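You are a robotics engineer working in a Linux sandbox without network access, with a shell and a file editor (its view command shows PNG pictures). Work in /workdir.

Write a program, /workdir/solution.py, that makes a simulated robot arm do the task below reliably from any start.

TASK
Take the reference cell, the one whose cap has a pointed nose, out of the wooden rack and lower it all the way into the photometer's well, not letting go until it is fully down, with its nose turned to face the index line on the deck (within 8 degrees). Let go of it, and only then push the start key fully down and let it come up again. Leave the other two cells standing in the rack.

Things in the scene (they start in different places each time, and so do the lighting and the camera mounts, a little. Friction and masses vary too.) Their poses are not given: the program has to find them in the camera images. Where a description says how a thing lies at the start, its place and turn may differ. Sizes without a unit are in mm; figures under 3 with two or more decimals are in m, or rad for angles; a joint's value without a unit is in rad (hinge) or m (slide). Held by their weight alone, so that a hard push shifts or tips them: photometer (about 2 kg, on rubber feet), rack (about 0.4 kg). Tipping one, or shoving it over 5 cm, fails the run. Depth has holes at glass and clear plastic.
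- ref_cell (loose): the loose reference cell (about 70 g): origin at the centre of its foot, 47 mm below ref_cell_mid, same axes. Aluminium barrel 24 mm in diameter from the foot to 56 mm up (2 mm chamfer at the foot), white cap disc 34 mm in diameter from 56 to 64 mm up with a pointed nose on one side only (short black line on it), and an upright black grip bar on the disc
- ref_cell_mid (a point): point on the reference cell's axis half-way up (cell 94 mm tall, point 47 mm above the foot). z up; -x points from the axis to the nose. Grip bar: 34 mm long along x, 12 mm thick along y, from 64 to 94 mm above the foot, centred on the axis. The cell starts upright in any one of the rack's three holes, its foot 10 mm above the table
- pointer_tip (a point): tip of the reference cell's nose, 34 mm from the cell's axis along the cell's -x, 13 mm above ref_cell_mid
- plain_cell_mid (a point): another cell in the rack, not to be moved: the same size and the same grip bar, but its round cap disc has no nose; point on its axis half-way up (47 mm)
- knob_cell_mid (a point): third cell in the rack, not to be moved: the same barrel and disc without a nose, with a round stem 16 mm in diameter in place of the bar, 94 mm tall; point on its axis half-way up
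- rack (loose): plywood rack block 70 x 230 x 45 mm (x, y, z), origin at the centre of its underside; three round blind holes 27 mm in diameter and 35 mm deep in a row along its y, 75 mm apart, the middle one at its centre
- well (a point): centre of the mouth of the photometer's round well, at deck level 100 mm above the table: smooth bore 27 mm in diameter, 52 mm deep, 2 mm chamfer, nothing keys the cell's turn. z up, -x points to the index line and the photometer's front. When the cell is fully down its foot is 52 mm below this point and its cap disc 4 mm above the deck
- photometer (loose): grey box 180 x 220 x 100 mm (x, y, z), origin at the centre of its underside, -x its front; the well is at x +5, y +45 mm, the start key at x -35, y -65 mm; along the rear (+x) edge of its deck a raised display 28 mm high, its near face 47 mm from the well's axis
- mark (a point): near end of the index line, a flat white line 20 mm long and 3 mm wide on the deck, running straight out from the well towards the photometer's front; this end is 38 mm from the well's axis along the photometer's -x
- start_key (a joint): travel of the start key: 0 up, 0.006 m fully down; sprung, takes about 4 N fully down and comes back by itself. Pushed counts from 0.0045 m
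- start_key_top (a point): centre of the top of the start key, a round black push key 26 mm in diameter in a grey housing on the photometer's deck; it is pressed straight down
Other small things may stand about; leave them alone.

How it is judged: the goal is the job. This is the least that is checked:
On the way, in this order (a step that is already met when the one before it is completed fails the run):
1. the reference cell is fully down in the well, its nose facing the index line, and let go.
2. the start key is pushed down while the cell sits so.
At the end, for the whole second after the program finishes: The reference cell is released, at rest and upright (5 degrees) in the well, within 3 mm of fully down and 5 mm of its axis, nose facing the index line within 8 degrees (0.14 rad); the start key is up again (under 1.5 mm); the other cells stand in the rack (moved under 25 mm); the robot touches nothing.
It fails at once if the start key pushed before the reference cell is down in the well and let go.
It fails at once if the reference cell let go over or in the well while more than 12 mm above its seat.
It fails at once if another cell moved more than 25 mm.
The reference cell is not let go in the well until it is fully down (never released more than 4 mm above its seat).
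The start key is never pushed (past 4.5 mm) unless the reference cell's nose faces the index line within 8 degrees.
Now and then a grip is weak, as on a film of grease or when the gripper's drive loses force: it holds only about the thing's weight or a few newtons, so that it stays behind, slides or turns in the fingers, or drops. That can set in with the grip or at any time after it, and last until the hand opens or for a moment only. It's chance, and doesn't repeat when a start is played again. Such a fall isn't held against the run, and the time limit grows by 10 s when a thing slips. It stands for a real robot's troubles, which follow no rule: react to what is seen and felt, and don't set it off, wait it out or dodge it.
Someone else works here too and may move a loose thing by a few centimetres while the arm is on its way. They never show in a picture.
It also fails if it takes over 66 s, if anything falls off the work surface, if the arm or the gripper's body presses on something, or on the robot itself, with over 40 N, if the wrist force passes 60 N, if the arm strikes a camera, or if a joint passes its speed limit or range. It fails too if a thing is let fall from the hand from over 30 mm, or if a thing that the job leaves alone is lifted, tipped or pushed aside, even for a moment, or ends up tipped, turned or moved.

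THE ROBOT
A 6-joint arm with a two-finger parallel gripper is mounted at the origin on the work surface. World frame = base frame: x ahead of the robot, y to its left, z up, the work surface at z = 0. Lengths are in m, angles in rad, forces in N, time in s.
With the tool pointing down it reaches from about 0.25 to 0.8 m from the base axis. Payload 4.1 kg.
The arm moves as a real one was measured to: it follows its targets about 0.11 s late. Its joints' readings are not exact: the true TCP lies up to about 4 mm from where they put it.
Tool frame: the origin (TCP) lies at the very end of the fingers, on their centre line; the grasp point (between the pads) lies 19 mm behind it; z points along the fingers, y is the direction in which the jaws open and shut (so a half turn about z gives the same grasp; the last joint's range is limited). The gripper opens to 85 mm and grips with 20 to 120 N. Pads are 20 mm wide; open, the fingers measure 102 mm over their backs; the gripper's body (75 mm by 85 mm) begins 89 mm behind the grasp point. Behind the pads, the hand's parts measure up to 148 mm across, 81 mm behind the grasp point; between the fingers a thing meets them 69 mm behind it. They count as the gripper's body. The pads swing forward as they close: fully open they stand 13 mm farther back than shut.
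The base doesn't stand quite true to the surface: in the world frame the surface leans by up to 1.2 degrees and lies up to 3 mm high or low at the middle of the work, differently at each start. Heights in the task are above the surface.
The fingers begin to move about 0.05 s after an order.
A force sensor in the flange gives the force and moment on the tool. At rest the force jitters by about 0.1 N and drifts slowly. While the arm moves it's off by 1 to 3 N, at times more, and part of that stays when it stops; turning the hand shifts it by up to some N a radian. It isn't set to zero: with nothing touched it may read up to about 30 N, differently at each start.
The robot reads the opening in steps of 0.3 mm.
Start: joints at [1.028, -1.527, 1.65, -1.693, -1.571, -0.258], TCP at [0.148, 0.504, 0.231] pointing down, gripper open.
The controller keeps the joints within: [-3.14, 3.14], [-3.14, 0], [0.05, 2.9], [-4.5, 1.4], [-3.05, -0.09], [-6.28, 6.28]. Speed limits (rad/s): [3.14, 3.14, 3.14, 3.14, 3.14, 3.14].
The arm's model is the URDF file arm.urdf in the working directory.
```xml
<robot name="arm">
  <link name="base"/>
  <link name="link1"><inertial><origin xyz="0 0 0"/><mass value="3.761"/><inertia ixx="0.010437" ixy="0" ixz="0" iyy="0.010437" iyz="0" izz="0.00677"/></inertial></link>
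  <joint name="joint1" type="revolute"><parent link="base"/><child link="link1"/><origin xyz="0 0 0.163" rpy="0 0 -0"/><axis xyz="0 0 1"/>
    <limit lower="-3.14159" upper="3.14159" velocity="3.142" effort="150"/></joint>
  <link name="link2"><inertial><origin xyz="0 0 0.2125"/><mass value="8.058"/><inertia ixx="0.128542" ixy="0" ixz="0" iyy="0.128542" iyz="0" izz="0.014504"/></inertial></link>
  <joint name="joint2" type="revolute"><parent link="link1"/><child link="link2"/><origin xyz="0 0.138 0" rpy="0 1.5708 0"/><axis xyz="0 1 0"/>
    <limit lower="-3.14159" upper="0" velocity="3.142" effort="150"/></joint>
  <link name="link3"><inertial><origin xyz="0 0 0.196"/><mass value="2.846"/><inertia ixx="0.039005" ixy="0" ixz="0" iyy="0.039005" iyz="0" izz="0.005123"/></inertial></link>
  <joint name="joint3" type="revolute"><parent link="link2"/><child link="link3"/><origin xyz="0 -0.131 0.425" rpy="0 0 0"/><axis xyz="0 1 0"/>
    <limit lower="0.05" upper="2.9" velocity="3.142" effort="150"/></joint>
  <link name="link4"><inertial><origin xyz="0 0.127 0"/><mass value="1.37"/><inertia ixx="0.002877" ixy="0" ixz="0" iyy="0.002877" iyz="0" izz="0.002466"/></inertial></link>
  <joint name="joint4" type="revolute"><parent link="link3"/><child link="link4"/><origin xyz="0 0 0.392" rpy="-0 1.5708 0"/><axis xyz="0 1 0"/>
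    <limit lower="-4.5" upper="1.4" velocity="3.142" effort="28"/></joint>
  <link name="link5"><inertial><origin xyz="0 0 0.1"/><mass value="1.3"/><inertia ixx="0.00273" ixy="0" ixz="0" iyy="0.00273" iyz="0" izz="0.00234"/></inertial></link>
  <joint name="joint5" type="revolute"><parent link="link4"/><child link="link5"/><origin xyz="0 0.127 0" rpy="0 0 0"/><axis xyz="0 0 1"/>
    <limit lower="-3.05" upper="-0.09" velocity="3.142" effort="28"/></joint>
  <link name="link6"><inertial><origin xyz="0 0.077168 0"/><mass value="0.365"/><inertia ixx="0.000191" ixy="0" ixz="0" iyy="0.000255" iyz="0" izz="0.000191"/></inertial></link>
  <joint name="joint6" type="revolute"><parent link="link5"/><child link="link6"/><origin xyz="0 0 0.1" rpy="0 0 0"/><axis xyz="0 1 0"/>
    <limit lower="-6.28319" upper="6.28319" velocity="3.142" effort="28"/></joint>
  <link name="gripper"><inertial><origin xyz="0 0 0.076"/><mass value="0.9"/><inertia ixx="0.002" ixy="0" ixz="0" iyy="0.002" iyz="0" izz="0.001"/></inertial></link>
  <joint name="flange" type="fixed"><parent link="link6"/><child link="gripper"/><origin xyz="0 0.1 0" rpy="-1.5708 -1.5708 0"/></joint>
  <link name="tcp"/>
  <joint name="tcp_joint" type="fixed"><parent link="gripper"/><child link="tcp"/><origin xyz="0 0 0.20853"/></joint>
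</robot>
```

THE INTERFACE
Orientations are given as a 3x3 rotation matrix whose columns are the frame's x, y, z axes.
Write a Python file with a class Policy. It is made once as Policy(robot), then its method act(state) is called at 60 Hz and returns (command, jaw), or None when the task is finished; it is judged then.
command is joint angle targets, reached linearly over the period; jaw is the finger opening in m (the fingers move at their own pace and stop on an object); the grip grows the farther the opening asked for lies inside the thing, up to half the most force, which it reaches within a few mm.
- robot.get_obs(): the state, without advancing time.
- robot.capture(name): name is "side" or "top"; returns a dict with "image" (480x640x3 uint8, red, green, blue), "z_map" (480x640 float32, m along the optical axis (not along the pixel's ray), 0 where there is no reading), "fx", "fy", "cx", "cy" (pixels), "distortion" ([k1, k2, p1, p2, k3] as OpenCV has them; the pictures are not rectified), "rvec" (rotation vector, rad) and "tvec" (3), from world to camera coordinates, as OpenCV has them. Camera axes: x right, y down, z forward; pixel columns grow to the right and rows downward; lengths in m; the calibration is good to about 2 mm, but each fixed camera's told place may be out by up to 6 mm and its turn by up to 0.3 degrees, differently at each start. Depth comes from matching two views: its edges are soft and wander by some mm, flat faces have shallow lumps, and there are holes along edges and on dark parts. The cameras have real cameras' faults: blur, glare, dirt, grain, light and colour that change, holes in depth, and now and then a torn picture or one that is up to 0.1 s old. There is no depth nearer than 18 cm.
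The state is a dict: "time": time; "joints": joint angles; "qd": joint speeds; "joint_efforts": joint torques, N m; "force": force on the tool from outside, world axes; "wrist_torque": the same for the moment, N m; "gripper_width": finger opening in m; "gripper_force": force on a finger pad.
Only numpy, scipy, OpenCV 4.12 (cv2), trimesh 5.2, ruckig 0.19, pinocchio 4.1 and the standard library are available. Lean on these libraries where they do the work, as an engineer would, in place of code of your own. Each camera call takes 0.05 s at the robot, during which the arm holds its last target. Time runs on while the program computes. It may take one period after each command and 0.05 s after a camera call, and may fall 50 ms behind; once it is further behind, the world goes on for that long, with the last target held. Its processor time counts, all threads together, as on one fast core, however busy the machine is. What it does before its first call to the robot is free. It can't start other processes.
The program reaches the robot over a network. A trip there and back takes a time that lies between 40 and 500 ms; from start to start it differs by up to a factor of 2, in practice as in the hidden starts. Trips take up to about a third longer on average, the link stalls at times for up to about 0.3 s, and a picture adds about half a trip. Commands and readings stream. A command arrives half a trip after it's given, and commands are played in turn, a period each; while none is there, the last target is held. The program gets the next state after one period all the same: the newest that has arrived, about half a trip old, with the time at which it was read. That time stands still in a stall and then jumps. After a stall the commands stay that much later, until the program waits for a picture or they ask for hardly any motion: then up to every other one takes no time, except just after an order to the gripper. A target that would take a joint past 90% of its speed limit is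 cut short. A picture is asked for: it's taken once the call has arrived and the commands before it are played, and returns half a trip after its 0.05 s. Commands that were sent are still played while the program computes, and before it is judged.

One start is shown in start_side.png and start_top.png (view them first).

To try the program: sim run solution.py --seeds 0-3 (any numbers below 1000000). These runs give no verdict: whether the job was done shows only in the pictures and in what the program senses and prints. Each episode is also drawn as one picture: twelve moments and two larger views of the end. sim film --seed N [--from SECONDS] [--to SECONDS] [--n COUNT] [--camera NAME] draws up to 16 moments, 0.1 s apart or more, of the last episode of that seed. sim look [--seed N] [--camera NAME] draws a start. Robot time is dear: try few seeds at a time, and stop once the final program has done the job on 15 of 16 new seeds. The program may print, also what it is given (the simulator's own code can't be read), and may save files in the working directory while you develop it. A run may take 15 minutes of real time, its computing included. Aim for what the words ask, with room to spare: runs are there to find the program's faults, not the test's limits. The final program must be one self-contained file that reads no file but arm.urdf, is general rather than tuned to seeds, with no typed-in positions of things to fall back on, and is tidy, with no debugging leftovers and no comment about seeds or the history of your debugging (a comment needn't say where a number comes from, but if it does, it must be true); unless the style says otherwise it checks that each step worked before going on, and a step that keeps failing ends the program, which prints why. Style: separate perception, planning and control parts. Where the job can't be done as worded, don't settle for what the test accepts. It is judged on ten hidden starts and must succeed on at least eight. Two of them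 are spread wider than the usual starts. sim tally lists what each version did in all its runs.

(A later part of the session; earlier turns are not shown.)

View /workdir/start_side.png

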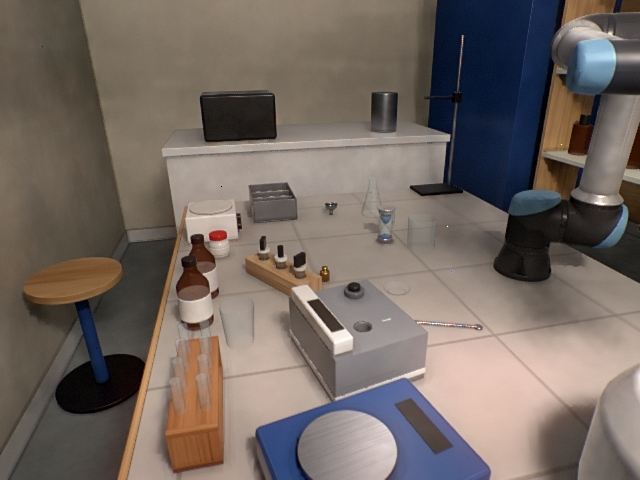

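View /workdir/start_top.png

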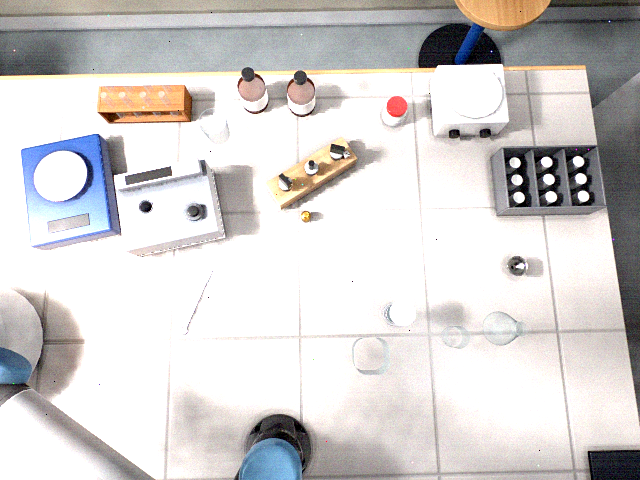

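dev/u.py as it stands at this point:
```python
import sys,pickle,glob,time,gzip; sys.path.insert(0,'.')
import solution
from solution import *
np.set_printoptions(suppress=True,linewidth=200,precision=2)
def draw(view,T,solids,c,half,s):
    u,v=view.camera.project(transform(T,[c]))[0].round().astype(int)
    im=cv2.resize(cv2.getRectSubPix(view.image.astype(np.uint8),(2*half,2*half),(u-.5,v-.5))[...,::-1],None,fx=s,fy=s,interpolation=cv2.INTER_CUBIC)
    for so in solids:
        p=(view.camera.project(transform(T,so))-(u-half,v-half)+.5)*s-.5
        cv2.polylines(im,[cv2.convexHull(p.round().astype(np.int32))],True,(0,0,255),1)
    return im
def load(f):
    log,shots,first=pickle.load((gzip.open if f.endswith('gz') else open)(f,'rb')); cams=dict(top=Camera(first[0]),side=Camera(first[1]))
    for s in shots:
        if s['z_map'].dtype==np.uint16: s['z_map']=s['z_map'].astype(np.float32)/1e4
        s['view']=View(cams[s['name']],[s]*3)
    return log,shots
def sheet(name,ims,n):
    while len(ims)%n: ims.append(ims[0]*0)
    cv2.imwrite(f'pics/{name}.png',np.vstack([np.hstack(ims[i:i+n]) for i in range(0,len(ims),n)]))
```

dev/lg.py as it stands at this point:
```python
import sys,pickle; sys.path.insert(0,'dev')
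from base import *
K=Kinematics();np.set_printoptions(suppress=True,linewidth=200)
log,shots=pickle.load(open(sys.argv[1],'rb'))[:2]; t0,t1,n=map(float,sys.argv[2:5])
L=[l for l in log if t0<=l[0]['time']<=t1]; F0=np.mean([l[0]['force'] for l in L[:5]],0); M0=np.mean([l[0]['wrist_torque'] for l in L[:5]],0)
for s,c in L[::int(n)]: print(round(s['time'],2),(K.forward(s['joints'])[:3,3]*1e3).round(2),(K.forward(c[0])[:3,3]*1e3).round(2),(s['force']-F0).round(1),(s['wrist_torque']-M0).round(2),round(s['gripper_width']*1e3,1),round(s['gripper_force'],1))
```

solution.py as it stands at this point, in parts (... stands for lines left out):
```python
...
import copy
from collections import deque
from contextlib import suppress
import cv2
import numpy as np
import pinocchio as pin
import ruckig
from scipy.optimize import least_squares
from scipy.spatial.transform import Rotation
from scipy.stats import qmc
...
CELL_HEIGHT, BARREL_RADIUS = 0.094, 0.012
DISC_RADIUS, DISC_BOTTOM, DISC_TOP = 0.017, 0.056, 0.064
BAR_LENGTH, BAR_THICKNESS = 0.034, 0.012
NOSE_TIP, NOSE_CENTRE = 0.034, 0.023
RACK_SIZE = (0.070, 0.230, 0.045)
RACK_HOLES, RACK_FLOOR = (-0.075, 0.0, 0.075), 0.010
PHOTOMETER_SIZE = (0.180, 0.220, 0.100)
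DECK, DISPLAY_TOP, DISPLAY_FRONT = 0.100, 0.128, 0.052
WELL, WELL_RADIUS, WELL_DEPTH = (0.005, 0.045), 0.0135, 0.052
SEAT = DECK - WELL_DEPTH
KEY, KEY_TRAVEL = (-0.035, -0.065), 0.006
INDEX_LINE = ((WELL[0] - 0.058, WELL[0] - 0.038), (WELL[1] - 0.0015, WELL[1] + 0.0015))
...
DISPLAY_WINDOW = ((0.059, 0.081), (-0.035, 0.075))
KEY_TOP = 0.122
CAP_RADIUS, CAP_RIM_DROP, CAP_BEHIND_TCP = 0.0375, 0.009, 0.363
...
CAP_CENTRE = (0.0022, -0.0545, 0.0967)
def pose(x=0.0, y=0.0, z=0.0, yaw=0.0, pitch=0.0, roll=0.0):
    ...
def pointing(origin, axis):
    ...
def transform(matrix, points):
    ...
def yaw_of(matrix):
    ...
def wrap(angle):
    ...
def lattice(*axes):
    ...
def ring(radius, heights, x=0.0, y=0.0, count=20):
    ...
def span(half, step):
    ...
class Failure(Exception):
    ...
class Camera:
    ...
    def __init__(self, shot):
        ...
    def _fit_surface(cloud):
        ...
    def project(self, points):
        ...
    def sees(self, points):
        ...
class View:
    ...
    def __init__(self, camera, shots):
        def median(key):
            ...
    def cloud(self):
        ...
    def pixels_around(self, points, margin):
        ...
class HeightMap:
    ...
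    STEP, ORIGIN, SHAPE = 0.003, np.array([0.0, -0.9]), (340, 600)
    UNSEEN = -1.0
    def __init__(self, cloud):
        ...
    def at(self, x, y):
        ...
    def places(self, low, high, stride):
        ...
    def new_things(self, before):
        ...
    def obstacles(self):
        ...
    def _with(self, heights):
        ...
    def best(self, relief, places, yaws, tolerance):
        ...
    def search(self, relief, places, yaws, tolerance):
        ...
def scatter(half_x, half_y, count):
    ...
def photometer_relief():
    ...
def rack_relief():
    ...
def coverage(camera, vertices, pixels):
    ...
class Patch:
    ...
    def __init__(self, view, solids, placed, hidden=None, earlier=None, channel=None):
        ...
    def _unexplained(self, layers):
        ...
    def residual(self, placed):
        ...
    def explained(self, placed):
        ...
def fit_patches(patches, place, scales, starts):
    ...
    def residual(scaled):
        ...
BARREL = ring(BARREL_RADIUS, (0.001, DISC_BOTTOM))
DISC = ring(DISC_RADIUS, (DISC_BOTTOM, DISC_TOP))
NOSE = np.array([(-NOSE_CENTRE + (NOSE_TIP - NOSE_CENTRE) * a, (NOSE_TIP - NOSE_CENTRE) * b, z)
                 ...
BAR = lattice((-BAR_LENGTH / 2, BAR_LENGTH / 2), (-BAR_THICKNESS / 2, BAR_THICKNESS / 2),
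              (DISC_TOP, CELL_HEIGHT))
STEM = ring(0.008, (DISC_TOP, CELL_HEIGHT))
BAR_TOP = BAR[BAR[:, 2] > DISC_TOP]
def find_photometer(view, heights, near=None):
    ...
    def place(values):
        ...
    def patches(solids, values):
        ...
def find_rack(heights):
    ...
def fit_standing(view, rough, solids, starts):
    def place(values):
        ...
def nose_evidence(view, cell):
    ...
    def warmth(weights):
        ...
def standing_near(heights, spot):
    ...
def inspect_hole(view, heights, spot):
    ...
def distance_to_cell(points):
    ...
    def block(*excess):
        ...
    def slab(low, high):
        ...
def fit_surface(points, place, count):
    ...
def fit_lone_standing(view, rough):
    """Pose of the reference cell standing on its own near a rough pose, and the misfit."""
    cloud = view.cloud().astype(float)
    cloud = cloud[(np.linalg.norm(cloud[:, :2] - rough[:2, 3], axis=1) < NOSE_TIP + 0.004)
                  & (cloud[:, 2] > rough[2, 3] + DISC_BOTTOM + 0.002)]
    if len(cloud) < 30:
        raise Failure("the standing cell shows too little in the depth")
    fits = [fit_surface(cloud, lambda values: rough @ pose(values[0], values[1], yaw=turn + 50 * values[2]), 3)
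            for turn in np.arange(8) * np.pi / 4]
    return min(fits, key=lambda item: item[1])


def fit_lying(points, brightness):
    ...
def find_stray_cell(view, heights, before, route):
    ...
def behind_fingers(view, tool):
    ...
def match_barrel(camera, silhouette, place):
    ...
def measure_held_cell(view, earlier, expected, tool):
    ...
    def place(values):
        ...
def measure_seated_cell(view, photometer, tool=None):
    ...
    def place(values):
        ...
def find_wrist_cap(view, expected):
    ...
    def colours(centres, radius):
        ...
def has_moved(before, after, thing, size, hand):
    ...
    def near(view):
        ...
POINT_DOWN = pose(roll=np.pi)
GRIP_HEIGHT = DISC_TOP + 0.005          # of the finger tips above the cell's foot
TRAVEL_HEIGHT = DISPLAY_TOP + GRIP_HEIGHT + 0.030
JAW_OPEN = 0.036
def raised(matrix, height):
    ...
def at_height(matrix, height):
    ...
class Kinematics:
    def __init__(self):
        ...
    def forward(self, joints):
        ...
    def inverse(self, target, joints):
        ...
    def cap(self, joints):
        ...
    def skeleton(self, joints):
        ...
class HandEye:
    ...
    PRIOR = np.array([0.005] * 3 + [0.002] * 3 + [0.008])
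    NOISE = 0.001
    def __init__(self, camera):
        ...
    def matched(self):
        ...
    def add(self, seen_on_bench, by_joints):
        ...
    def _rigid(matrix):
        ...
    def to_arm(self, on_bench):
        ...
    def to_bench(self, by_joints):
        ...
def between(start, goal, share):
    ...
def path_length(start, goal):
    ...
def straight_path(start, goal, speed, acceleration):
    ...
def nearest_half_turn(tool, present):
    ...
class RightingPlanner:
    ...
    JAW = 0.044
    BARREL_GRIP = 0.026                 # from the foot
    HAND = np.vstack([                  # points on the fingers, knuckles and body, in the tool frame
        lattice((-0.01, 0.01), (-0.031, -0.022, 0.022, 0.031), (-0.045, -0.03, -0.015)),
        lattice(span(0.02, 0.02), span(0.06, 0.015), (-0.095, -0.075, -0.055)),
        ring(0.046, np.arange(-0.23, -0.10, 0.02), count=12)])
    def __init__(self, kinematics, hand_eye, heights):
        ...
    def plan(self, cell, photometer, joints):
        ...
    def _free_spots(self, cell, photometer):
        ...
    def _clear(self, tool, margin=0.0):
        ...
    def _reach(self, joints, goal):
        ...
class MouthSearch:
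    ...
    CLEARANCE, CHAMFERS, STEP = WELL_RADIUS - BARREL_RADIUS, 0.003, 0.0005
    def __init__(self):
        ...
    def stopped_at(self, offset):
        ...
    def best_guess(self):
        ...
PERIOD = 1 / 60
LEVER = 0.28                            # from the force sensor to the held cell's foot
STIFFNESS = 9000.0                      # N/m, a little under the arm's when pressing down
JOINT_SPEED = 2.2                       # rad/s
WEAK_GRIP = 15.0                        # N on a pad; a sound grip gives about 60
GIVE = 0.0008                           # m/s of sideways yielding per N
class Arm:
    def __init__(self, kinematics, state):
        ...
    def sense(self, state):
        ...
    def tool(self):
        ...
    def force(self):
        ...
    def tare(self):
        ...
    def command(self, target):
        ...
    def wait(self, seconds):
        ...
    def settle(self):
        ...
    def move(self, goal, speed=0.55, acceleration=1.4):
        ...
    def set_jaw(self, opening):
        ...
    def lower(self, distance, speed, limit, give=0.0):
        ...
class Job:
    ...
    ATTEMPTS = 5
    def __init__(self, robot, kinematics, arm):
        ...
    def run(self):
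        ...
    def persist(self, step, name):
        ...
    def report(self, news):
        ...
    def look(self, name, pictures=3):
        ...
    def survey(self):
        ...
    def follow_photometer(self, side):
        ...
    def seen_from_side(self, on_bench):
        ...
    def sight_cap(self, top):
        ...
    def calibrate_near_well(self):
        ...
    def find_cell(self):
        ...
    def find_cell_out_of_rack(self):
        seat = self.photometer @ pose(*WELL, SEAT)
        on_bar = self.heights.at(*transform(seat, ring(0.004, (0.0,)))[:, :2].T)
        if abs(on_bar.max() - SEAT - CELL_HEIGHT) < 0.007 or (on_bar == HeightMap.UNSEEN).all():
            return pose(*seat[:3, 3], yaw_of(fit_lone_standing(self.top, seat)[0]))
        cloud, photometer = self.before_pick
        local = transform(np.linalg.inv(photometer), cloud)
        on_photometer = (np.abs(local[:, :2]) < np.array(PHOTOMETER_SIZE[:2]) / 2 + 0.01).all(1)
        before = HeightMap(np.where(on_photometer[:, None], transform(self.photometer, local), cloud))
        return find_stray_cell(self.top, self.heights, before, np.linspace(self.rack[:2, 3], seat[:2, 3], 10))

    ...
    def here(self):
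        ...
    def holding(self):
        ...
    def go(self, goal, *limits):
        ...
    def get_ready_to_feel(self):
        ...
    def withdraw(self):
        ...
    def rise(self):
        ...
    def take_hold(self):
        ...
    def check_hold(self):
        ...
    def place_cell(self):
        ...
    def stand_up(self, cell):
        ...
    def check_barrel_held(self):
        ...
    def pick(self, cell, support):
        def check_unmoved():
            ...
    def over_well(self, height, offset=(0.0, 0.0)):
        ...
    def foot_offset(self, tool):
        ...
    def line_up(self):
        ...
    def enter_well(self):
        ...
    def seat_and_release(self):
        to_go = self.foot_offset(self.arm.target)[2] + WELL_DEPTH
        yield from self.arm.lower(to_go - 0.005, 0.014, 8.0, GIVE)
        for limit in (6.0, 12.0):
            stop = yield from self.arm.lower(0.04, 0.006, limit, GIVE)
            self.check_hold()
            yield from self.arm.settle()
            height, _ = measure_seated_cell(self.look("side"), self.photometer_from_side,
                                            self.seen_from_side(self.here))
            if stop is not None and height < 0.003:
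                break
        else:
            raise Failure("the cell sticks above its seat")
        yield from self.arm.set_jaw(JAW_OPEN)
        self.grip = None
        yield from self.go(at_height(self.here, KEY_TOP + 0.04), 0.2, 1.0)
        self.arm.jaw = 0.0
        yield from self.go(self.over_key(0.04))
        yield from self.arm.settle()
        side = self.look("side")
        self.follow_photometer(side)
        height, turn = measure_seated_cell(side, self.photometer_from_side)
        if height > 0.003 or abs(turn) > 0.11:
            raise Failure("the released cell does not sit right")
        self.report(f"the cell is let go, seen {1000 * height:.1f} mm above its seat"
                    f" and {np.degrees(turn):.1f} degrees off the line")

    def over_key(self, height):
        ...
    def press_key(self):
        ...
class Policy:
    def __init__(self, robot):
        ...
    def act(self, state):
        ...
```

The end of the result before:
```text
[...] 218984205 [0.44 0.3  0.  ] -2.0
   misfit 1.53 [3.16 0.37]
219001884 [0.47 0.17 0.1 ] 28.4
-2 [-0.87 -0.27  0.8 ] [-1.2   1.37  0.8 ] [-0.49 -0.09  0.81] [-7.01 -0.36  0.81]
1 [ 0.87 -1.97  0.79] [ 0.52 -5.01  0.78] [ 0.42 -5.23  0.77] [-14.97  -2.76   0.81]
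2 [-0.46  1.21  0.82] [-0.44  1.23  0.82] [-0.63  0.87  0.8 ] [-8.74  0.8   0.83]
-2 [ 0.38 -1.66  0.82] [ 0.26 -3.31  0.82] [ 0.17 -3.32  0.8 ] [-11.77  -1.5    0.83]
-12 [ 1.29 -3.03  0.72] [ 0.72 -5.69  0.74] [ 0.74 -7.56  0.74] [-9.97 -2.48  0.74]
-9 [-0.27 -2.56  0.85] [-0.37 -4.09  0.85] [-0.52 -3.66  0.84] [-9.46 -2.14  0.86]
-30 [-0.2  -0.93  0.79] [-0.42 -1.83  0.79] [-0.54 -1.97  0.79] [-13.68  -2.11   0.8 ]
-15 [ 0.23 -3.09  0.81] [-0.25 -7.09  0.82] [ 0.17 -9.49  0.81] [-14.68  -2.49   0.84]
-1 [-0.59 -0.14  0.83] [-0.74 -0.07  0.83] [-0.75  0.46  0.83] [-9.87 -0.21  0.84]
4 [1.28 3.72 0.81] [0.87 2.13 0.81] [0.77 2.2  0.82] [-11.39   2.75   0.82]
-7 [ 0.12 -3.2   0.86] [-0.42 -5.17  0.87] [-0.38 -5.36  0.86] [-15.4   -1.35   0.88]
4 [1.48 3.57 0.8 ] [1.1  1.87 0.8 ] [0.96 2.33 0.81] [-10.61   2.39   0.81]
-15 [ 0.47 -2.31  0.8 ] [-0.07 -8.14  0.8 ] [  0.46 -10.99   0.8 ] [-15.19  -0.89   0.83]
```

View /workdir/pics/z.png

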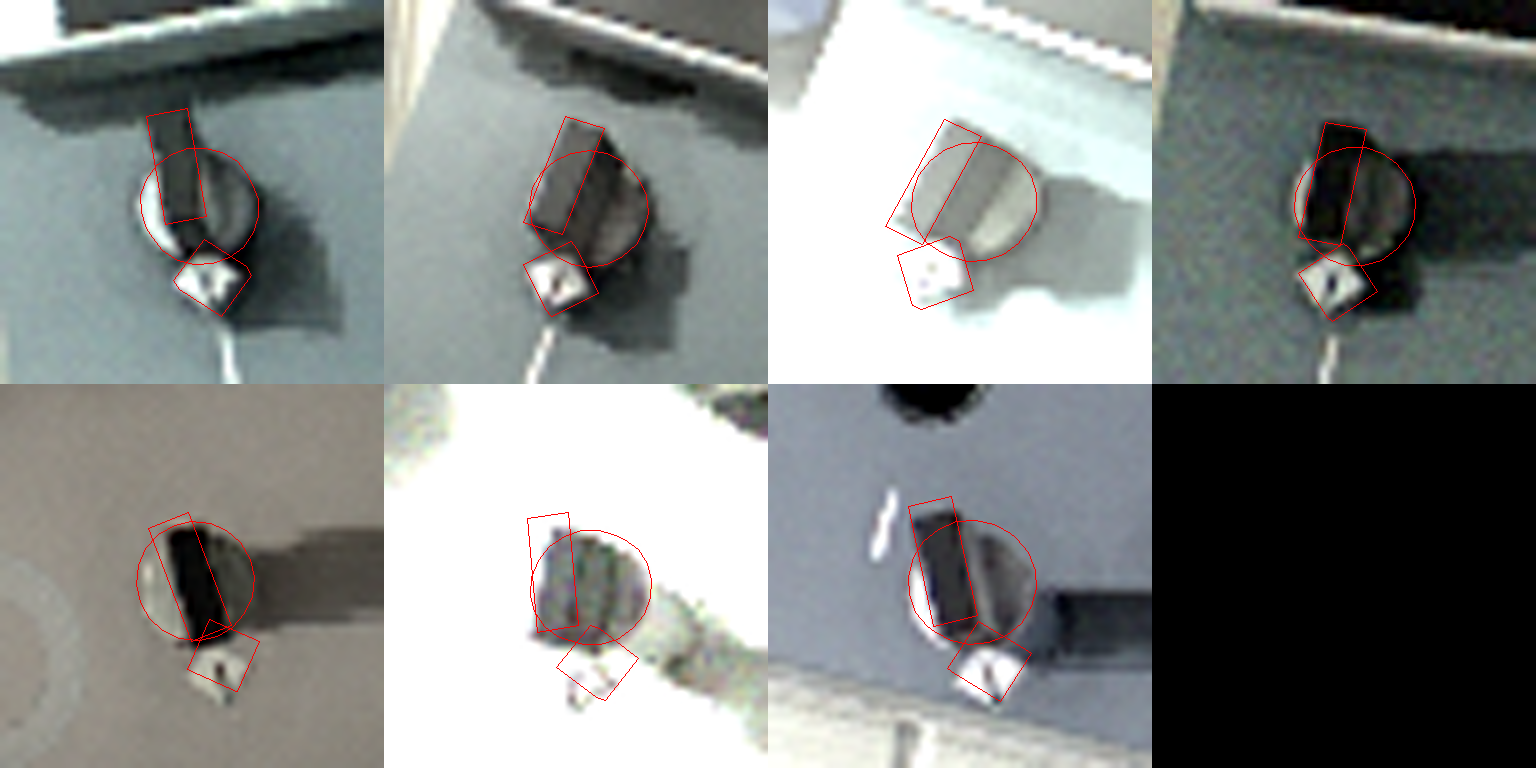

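```bash
cd /workdir; python - <<'E'
exec(open('dev/ed.py').read())
rep('''            for turn in np.arange(8) * np.pi / 4]
    return min(fits, key=lambda item: item[1])
''','''            for turn in np.arange(8) * np.pi / 4]
    cell, misfit = min(fits, key=lambda item: item[1])
    return pose(*rough[:3, 3], yaw_of(cell)), misfit
''')
rep('"""Pose of the reference cell standing on its own near a rough pose, and the misfit."""','"""The rough pose of the reference cell standing on its own, turned to fit the depth, and the misfit."""')
rep("pose(*seat[:3, 3], yaw_of(fit_lone_standing(self.top, seat)[0]))","fit_lone_standing(self.top, seat)[0]")
rep("abs(turn) > 0.11","abs(turn) > 0.13")
save()
E
python dev/t18.py | head -14 | grep -v misfit; awk 'length>120' solution.py; sim run solution.py --seeds 100-107
```

```text
220134380 [0.68 0.15 0.05] 1.0
220129634 [0.59 0.18 0.05] -0.1
218966632 [0.43 0.3  0.05] -5.1
217687977 [0.51 0.12 0.05] -0.9
218986787 [ 0.33 -0.04  0.  ] 7.0
218984205 [0.44 0.3  0.  ] -2.0
219001884 [0.47 0.17 0.1 ] 28.4
seed 100: stopped at 66.00 s: out of time (66.0 s, 3.88 s of it while the program computed)
  peaks (forces smoothed over 0.04 s; joint_speed as a share of its limit): {'wrist_N': 11.43, 'joint_speed': 0.7}
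  printed:
    21.6 s: placing the cell: the cell was not seen in the well
    36.5 s: placing the cell: the cell was not seen in the well
    51.1 s: placing the cell: the cell was not seen in the well
seed 101: ran (53.64 s, 3.24 s of it while the program computed)
  peaks (forces smoothed over 0.04 s; joint_speed as a share of its limit): {'wrist_N': 23.01, 'joint_speed': 0.37}
  printed:
    25.2 s: the cell is let go, seen 0.8 mm above its seat and -0.5 degrees off the line
    28.9 s: pushing the start key: the key did not go down by its travel
    34.5 s: pushing the start key: the key did not go down by its travel
    39.7 s: pushing the start key: the key did not go down by its travel
    44.9 s: pushing the start key: the key did not go down by its travel
    50.3 s: pushing the start key: the key did not go down by its travel
    Giving up: pushing the start key failed 5 times
seed 102: ran (25.38 s, 4.78 s of it while the program computed)
  peaks (forces smoothed over 0.04 s; joint_speed as a share of its limit): {'wrist_N': 0.38, 'joint_speed': 0.02}
  printed:
    0.0 s: placing the cell: the reference cell was not made out in the rack
    5.9 s: placing the cell: the reference cell was not made out in the rack
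    10.6 s: placing the cell: the reference cell was not made out in the rack
    15.2 s: placing the cell: the reference cell was not made out in the rack
    19.8 s: placing the cell: the reference cell was not made out in the rack
    Giving up: placing the cell failed 5 times
seed 103: ran (38.3 s, 3.77 s of it while the program computed)
  peaks (forces smoothed over 0.04 s; joint_speed as a share of its limit): {'wrist_N': 17.04, 'joint_speed': 0.52}; upsets: ['photometer was moved 18 mm at 4.5 s']
  printed:
    14.9 s: the photometer has been moved
    31.0 s: the cell is let go, seen -0.2 mm above its seat and 4.2 degrees off the line
    36.1 s: the key went down 6.2 mm and is up again
seed 104: ran (33.18 s, 2.65 s of it while the program computed)
  peaks (forces smoothed over 0.04 s; joint_speed as a share of its limit): {'wrist_N': 19.49, 'joint_speed': 0.45}
  printed:
    26.1 s: the cell is let go, seen 0.7 mm above its seat and -0.2 degrees off the line
    31.0 s: the key went down 6.1 mm and is up again
seed 105: ran (36.81 s, 2.96 s of it while the program computed)
  peaks (forces smoothed over 0.04 s; joint_speed as a share of its limit): {'wrist_N': 20.04, 'joint_speed': 0.46}; upsets: ['photometer was moved 29 mm at 15.8 s']
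  printed:
    17.3 s: the photometer has been moved
    29.5 s: the cell is let go, seen -0.0 mm above its seat and -2.5 degrees off the line
    34.7 s: the key went down 6.1 mm and is up again
seed 106: ran (32.82 s, 2.8 s of it while the program computed)
  peaks (forces smoothed over 0.04 s; joint_speed as a share of its limit): {'wrist_N': 16.88, 'joint_speed': 0.36}
  printed:
    25.5 s: the cell is let go, seen 0.9 mm above its seat and -2.3 degrees off the line
    30.7 s: the key went down 6.2 mm and is up again
seed 107: ran (45.28 s, 2.55 s of it while the program computed)
  peaks (forces smoothed over 0.04 s; joint_speed as a share of its limit): {'wrist_N': 15.52, 'joint_speed': 0.7}
  printed:
    12.8 s: placing the cell: the cell has slipped out of the fingers
    38.5 s: the cell is let go, seen 1.3 mm above its seat and -4.1 degrees off the line
    43.1 s: the key went down 6.2 mm and is up again
seed 100 drawn, picture: /workdir/pics/film_50_100.png
seed 101 drawn, picture: /workdir/pics/film_50_101.png
seed 102 drawn, picture: /workdir/pics/film_50_102.png
seed 103 drawn, picture: /workdir/pics/film_50_103.png
seed 104 drawn, picture: /workdir/pics/film_50_104.png
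seed 105 drawn, picture: /workdir/pics/film_50_105.png
seed 106 drawn, picture: /workdir/pics/film_50_106.png
seed 107 drawn, picture: /workdir/pics/film_50_107.png
8 run
```

```bash
cd /workdir; (cat dev/test.py; echo "Job.ATTEMPTS=2") > dev/test2.py; sim run dev/test2.py --seeds 100-102 | tee /tmp/o.txt; cat > dev/t19.py <<'E'
from u import *
ims=[]; f=sys.argv[1:]
for s in load(f[0])[1]:
    if s['by']=='seat_and_release': ims.append(draw(s['view'],s['PS']@pose(*WELL,SEAT),[NOSE,DISC,BAR],(0,0,.07),25,8))
for s in load(f[1])[1]:
    if s['by']=='press_key': ims.append(draw(s['view'],s['PS'],[ring(.013,(.122,),*KEY)],(*KEY,.14),25,8))
for s in load(f[2])[1]:
    if s['name']=='top':
        R=find_rack(HeightMap(s['view'].cloud())); ims.append(draw(s['view'],R,[ring(.017,(.074,),0,y) for y in RACK_HOLES],(0,0,.06),50,4))
sheet('z',ims,4)
E
python dev/t19.py $(grep -o '/workdir/data/r_[0-9]*.pkl' /tmp/o.txt)
```

View /workdir/pics/z.png

```text
seed 100: ran (42.66 s, 5.48 s of it while the program computed)
  peaks (forces smoothed over 0.04 s; joint_speed as a share of its limit): {'wrist_N': 12.56, 'joint_speed': 0.7}
  printed:
    0.0   inspect_hole 0.05
    0.0   inspect_hole 0.0
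    0.0   inspect_hole 0.72
    6.8   find_wrist_cap [ 1.2 -7.4  1.5]
    9.5   find_wrist_cap [-0.8 -1.2  2.1]
    16.8   measure_held_cell (array([ 0.3,  0. , -1.1]), np.float64(-0.2), 'F', 61)
    24.1   stop [  1.    0.4 -51.7] [-1.6 -0.1  7. ]
    24.3 s: placing the cell: the cell was not seen in the well
    31.6   measure_held_cell (array([-0.3,  0. , -0.3]), np.float64(0.0), 'F', 61)
    39.1   stop [  0.9   0.4 -52. ] [-1.7 -0.   7.3]
    39.4 s: placing the cell: the cell was not seen in the well
    Giving up: placing the cell failed 2 times
    41.2 /workdir/data/r_221135772.pkl
seed 101: ran (37.16 s, 2.16 s of it while the program computed)
  peaks (forces smoothed over 0.04 s; joint_speed as a share of its limit): {'wrist_N': 19.28, 'joint_speed': 0.38}
  printed:
    0.0   inspect_hole -0.01
    0.0   inspect_hole 0.0
    0.0   inspect_hole 0.74
    4.0   find_wrist_cap [ 3.8  2.6 -2.2]
    6.7   find_wrist_cap [-0.4 -1.4  1.4]
    15.2   measure_held_cell (array([ 1.9, -0. , -1. ]), np.float64(-0.4), 'F', 62)
    22.5   stop [ -0.1   0.1 -52.3] [-1.  -0.3  7.1]
    22.6   measure_seated_cell [0.1 0. ]
    25.1   measure_seated_cell [ 0.8 -1.1]
    25.1 s: the cell is let go, seen 0.8 mm above its seat and -1.1 degrees off the line
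    27.5   stop 0.1235 [-0.4 -0.1  1. ]
    28.4   stop 0.1198 [-4.2 -0.3  9.8]
    28.4 s: pushing the start key: the key did not go down by its travel
    33.0   stop 0.1237 [-0.4 -0.2  0.9]
    33.8   stop 0.1198 [-4.1 -0.3  9.8]
    33.8 s: pushing the start key: the key did not go down by its travel
    Giving up: pushing the start key failed 2 times
    35.8 /workdir/data/r_221120875.pkl
seed 102: ran (11.18 s, 2.5 s of it while the program computed)
  peaks (forces smoothed over 0.04 s; joint_speed as a share of its limit): {'wrist_N': 0.37, 'joint_speed': 0.02}
  printed:
    0.0   inspect_hole -0.04
    0.0   inspect_hole 0.0
    0.0   inspect_hole 0.0
    0.0 s: placing the cell: the reference cell was not made out in the rack
    5.5   inspect_hole -0.04
    5.5   inspect_hole 0.0
    5.5   inspect_hole 0.0
    5.5 s: placing the cell: the reference cell was not made out in the rack
    Giving up: placing the cell failed 2 times
    9.8 /workdir/data/r_221057829.pkl
seed 100 drawn, picture: /workdir/pics/film_53_100.png
seed 101 drawn, picture: /workdir/pics/film_53_101.png
seed 102 drawn, picture: /workdir/pics/film_53_102.png
3 run
```

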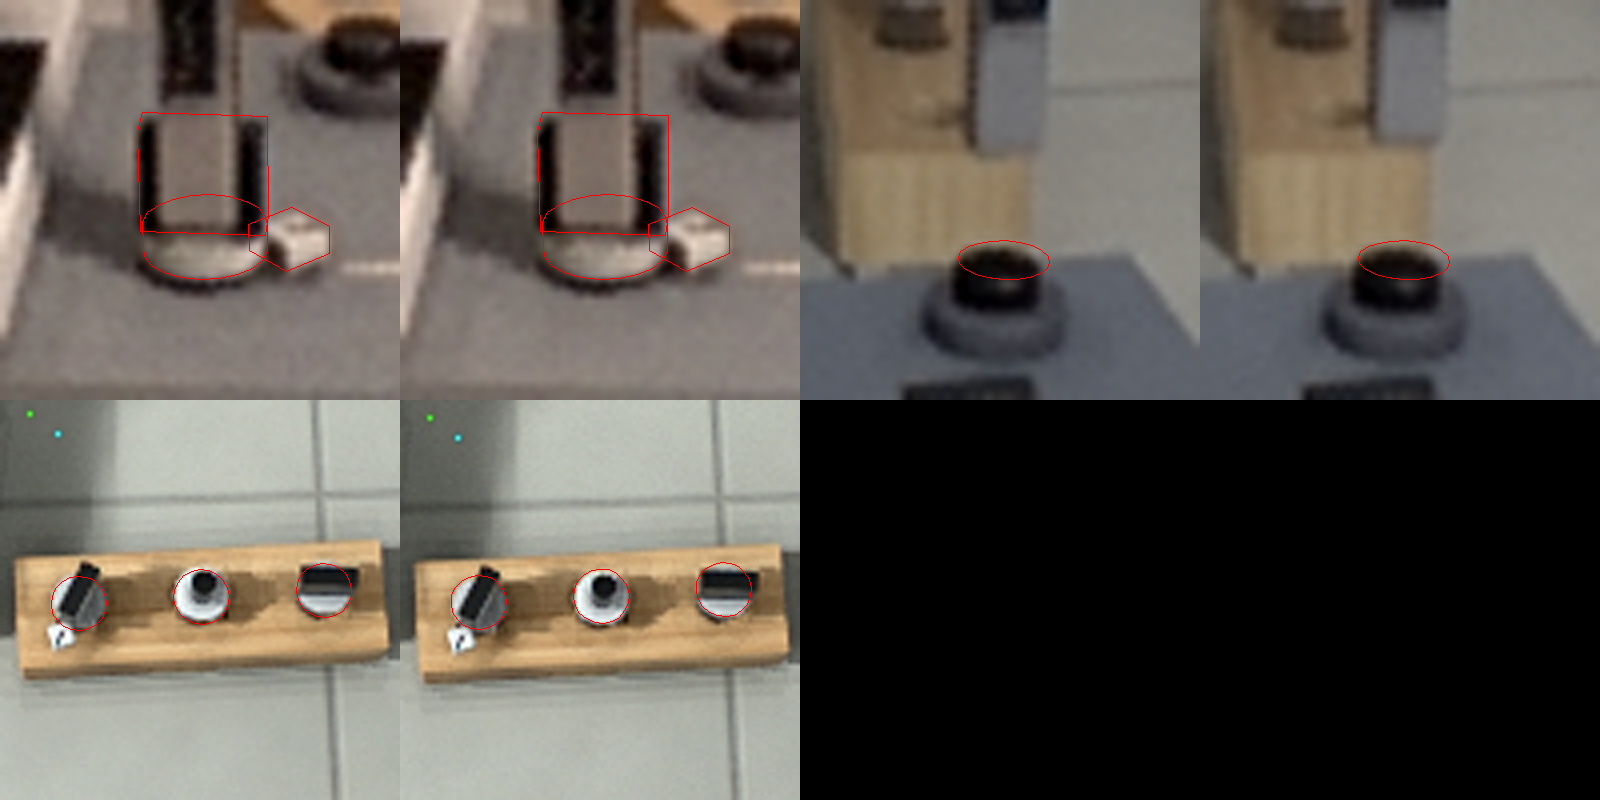

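```bash
cd /workdir; python dev/lg.py data/r_221120875.pkl 26.9 29.2 3; cat > dev/t20.py <<'E'
from u import *
_fs=solution.fit_standing
def fs(v,rough,so,st):
    r=_fs(v,rough,so,st); print('    ',len(so),round(r[1],2),(r[0]-rough)[:2,3]*1e3,np.degrees(yaw_of(r[0])).round()); return r
solution.fit_standing=fs
v=load('data/r_221057829.pkl')[1][0]['view']; H=HeightMap(v.cloud()); R=find_rack(H)
for y in RACK_HOLES:
    sp=transform(R,(0,y,.01)); print((standing_near(H,sp)[:3,3]-sp)*1e3); print(inspect_hole(v,H,sp)[0])
E
python dev/t20.py
```

```text
26.91 [545.74  79.92 120.1 ] [545.78  79.93 119.97] [-0.2  0.  -0.1] [ 0.01 -0.01 -0.  ] 0.0 0.5
26.96 [545.74  79.92 120.1 ] [545.78  79.93 119.67] [ 0.1 -0.1 -0. ] [-0.01  0.    0.  ] 0.0 0.5
27.01 [545.74  79.92 120.1 ] [545.78  79.93 119.37] [ 0.  -0.   0.1] [-0.  0. -0.] 0.0 0.5
27.05 [545.74  79.93 120.04] [545.78  79.93 119.07] [-0.   0.  -0.1] [ 0.01  0.03 -0.  ] 0.0 0.5
27.11 [545.75  79.92 119.82] [545.78  79.93 118.77] [-0.1  0.4  0.2] [-0.    0.04  0.01] 0.0 0.6
27.16 [545.75  79.92 119.56] [545.78  79.93 118.47] [-0.3 -0.1  0.1] [-0.    0.02  0.  ] 0.0 0.6
27.21 [545.75  79.92 119.3 ] [545.78  79.93 118.17] [-0.1 -0.1  0.3] [-0.01  0.02  0.01] 0.0 0.7
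27.26 [545.76  79.92 119.03] [545.78  79.93 117.87] [0.2 0.1 0.6] [-0.02  0.03  0.  ] 0.0 0.8
27.31 [545.77  79.91 118.76] [545.78  79.93 117.57] [ 0.1 -0.2  0.6] [-0.01  0.04 -0.01] 0.0 0.8
27.36 [545.77  79.91 118.47] [545.78  79.93 117.27] [-0.1 -0.4  0.7] [-0.02  0.06 -0.01] 0.0 0.9
27.41 [545.78  79.91 118.18] [545.78  79.93 116.97] [-0.1 -0.2  0.7] [-0.01  0.06 -0.02] 0.0 1.0
27.46 [545.78  79.91 117.89] [545.78  79.93 116.67] [-0.1 -0.1  1. ] [-0.02  0.07 -0.01] 0.0 1.0
27.51 [545.79  79.91 117.6 ] [545.79  79.91 117.6 ] [-0.4 -0.4  0.9] [-0.02  0.08 -0.01] 0.0 1.1
27.56 [545.79  79.91 117.32] [545.79  79.91 117.25] [-0.5 -0.1  1. ] [-0.03  0.1  -0.02] 0.0 1.2
27.61 [545.79  79.9  117.04] [545.79  79.91 116.9 ] [-0.4 -0.2  1.1] [-0.02  0.05 -0.02] 0.0 1.2
27.66 [545.79  79.89 117.15] [545.79  79.91 116.55] [-0.6 -0.3  1.3] [-0.02  0.08 -0.01] 0.0 1.2
27.7 [545.8   79.89 117.28] [545.79  79.91 116.2 ] [-0.6 -0.3  1.3] [-0.04  0.19 -0.02] 0.0 1.2
27.76 [545.79  79.89 117.15] [545.79  79.91 115.85] [-0.6 -0.5  1.2] [-0.03  0.16 -0.02] 0.0 1.2
27.81 [545.8   79.88 116.89] [545.79  79.91 115.5 ] [-0.2 -0.5  1.2] [-0.04  0.15 -0.02] 0.0 1.3
27.86 [545.8   79.88 116.59] [545.79  79.91 115.15] [-0.3 -0.6  1.5] [-0.05  0.15 -0.02] 0.0 1.3
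27.91 [545.81  79.88 116.26] [545.79  79.91 114.8 ] [-0.5 -0.2  1.8] [-0.04  0.16 -0.  ] 0.0 1.4
27.96 [545.82  79.87 115.93] [545.79  79.91 114.45] [-0.6 -0.6  1.6] [-0.05  0.16 -0.02] 0.0 1.5
28.01 [545.82  79.87 115.58] [545.79  79.91 114.1 ] [-0.6 -0.5  1.8] [-0.06  0.16 -0.02] 0.0 1.6
28.06 [545.83  79.87 115.25] [545.79  79.91 113.75] [-0.6 -0.6  2.1] [-0.05  0.16 -0.02] 0.0 1.6
28.07 [545.83  79.87 115.13] [545.79  79.91 113.43] [-0.9 -0.5  2.2] [-0.06  0.17 -0.02] 0.0 1.7
28.07 [545.83  79.87 115.13] [545.79  79.91 113.43] [-0.9 -0.5  2.2] [-0.06  0.17 -0.02] 0.0 1.7
28.21 [545.84  79.87 114.31] [545.79  79.91 113.32] [-0.7 -0.7  2.5] [-0.07  0.16 -0.02] 0.0 1.9
28.26 [545.84  79.87 114.18] [545.79  79.91 112.97] [-0.8 -0.7  2.6] [-0.07  0.18 -0.03] 0.0 1.9
28.31 [545.86  79.86 114.07] [545.79  79.91 112.62] [-1.4 -0.5  3.9] [-0.08  0.34 -0.01] 0.0 2.6
28.35 [545.88  79.85 113.99] [545.79  79.91 112.29] [-2.4 -0.6  6.3] [-0.07  0.7  -0.03] 0.0 3.8
28.41 [545.91  79.84 113.9 ] [545.91  79.84 113.9 ] [-3.8 -0.6  9.2] [-0.08  1.08 -0.02] 0.0 5.1
28.46 [545.94  79.84 113.79] [545.91  79.84 113.9 ] [-5.3 -0.6 12.6] [-0.1   1.55 -0.03] 0.0 6.8
28.51 [545.97  79.83 113.66] [545.91  79.84 113.9 ] [-7.  -0.6 16.2] [-0.1   2.11 -0.03] 0.0 8.7
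28.55 [546.    79.82 113.64] [545.91  79.84 113.9 ] [-7.7 -0.3 17.4] [-0.09  2.28 -0.03] 0.0 9.6
28.61 [546.05  79.89 114.05] [545.91  79.84 113.9 ] [0.  0.8 6.4] [ 0.39  0.04 -0.  ] 3.4 3.8
28.66 [546.24  80.01 114.3 ] [545.91  79.84 113.9 ] [0.9 1.6 3.6] [ 0.63 -0.23 -0.  ] 10.9 2.5
28.71 [546.2   80.08 114.3 ] [545.91  79.84 113.9 ] [0.6 2.  2.2] [ 0.74 -0.26 -0.  ] 18.4 1.9
28.76 [546.14  80.16 114.24] [545.91  79.84 113.9 ] [0.8 3.1 2.4] [ 1.1  -0.24  0.02] 25.9 1.7
28.81 [546.    79.99 114.09] [545.91  79.84 113.9 ] [ 0.4 -0.3 -1.4] [ 0.02 -0.26 -0.02] 33.4 0.0
28.85 [545.92  79.89 113.97] [545.91  79.84 113.9 ] [ 0.5 -0.3 -1.3] [ 0.02 -0.27 -0.01] 35.8 0.0
28.9 [545.91  79.86 113.92] [545.91  79.84 113.9 ] [ 0.9 -0.1 -1.3] [ 0.02 -0.28 -0.01] 36.1 0.0
28.9 [545.91  79.86 113.92] [545.91  79.84 113.9 ] [ 0.9 -0.1 -1.3] [ 0.02 -0.28 -0.01] 36.1 0.0
28.9 [545.91  79.86 113.92] [545.91  79.84 113.9 ] [ 0.9 -0.1 -1.3] [ 0.02 -0.28 -0.01] 36.1 0.0
28.9 [545.91  79.86 113.92] [545.91  79.84 113.9 ] [ 0.9 -0.1 -1.3] [ 0.02 -0.28 -0.01] 36.1 0.0
29.11 [545.91  79.84 113.9 ] [545.91  79.84 113.93] [ 0.8 -0.  -1.3] [ 0.03 -0.28 -0.01] 36.1 0.0
29.16 [545.91  79.84 113.9 ] [545.9   79.85 114.29] [ 0.7 -0.3 -1.3] [ 0.02 -0.28 -0.02] 36.1 0.0
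[ 1.45 -1.66  0.  ]
     3 0.77 [0.03 0.48] 86.0
     3 0.37 [-0.82  6.05] 1.0
     4 0.73 [ 0.01 -0.04] -94.0
-0.03943785698143631
[0.69 1.34 0.  ]
     3 0.27 [ 4.   -1.75] 176.0
     3 0.52 [ 1.18 -2.06] 1.0
0.0
[ 0.61 -0.45  0.  ]
     3 0.46 [ 0.4  -0.76] 153.0
     3 0.39 [ 3.   -6.31] -4.0
0.0
```

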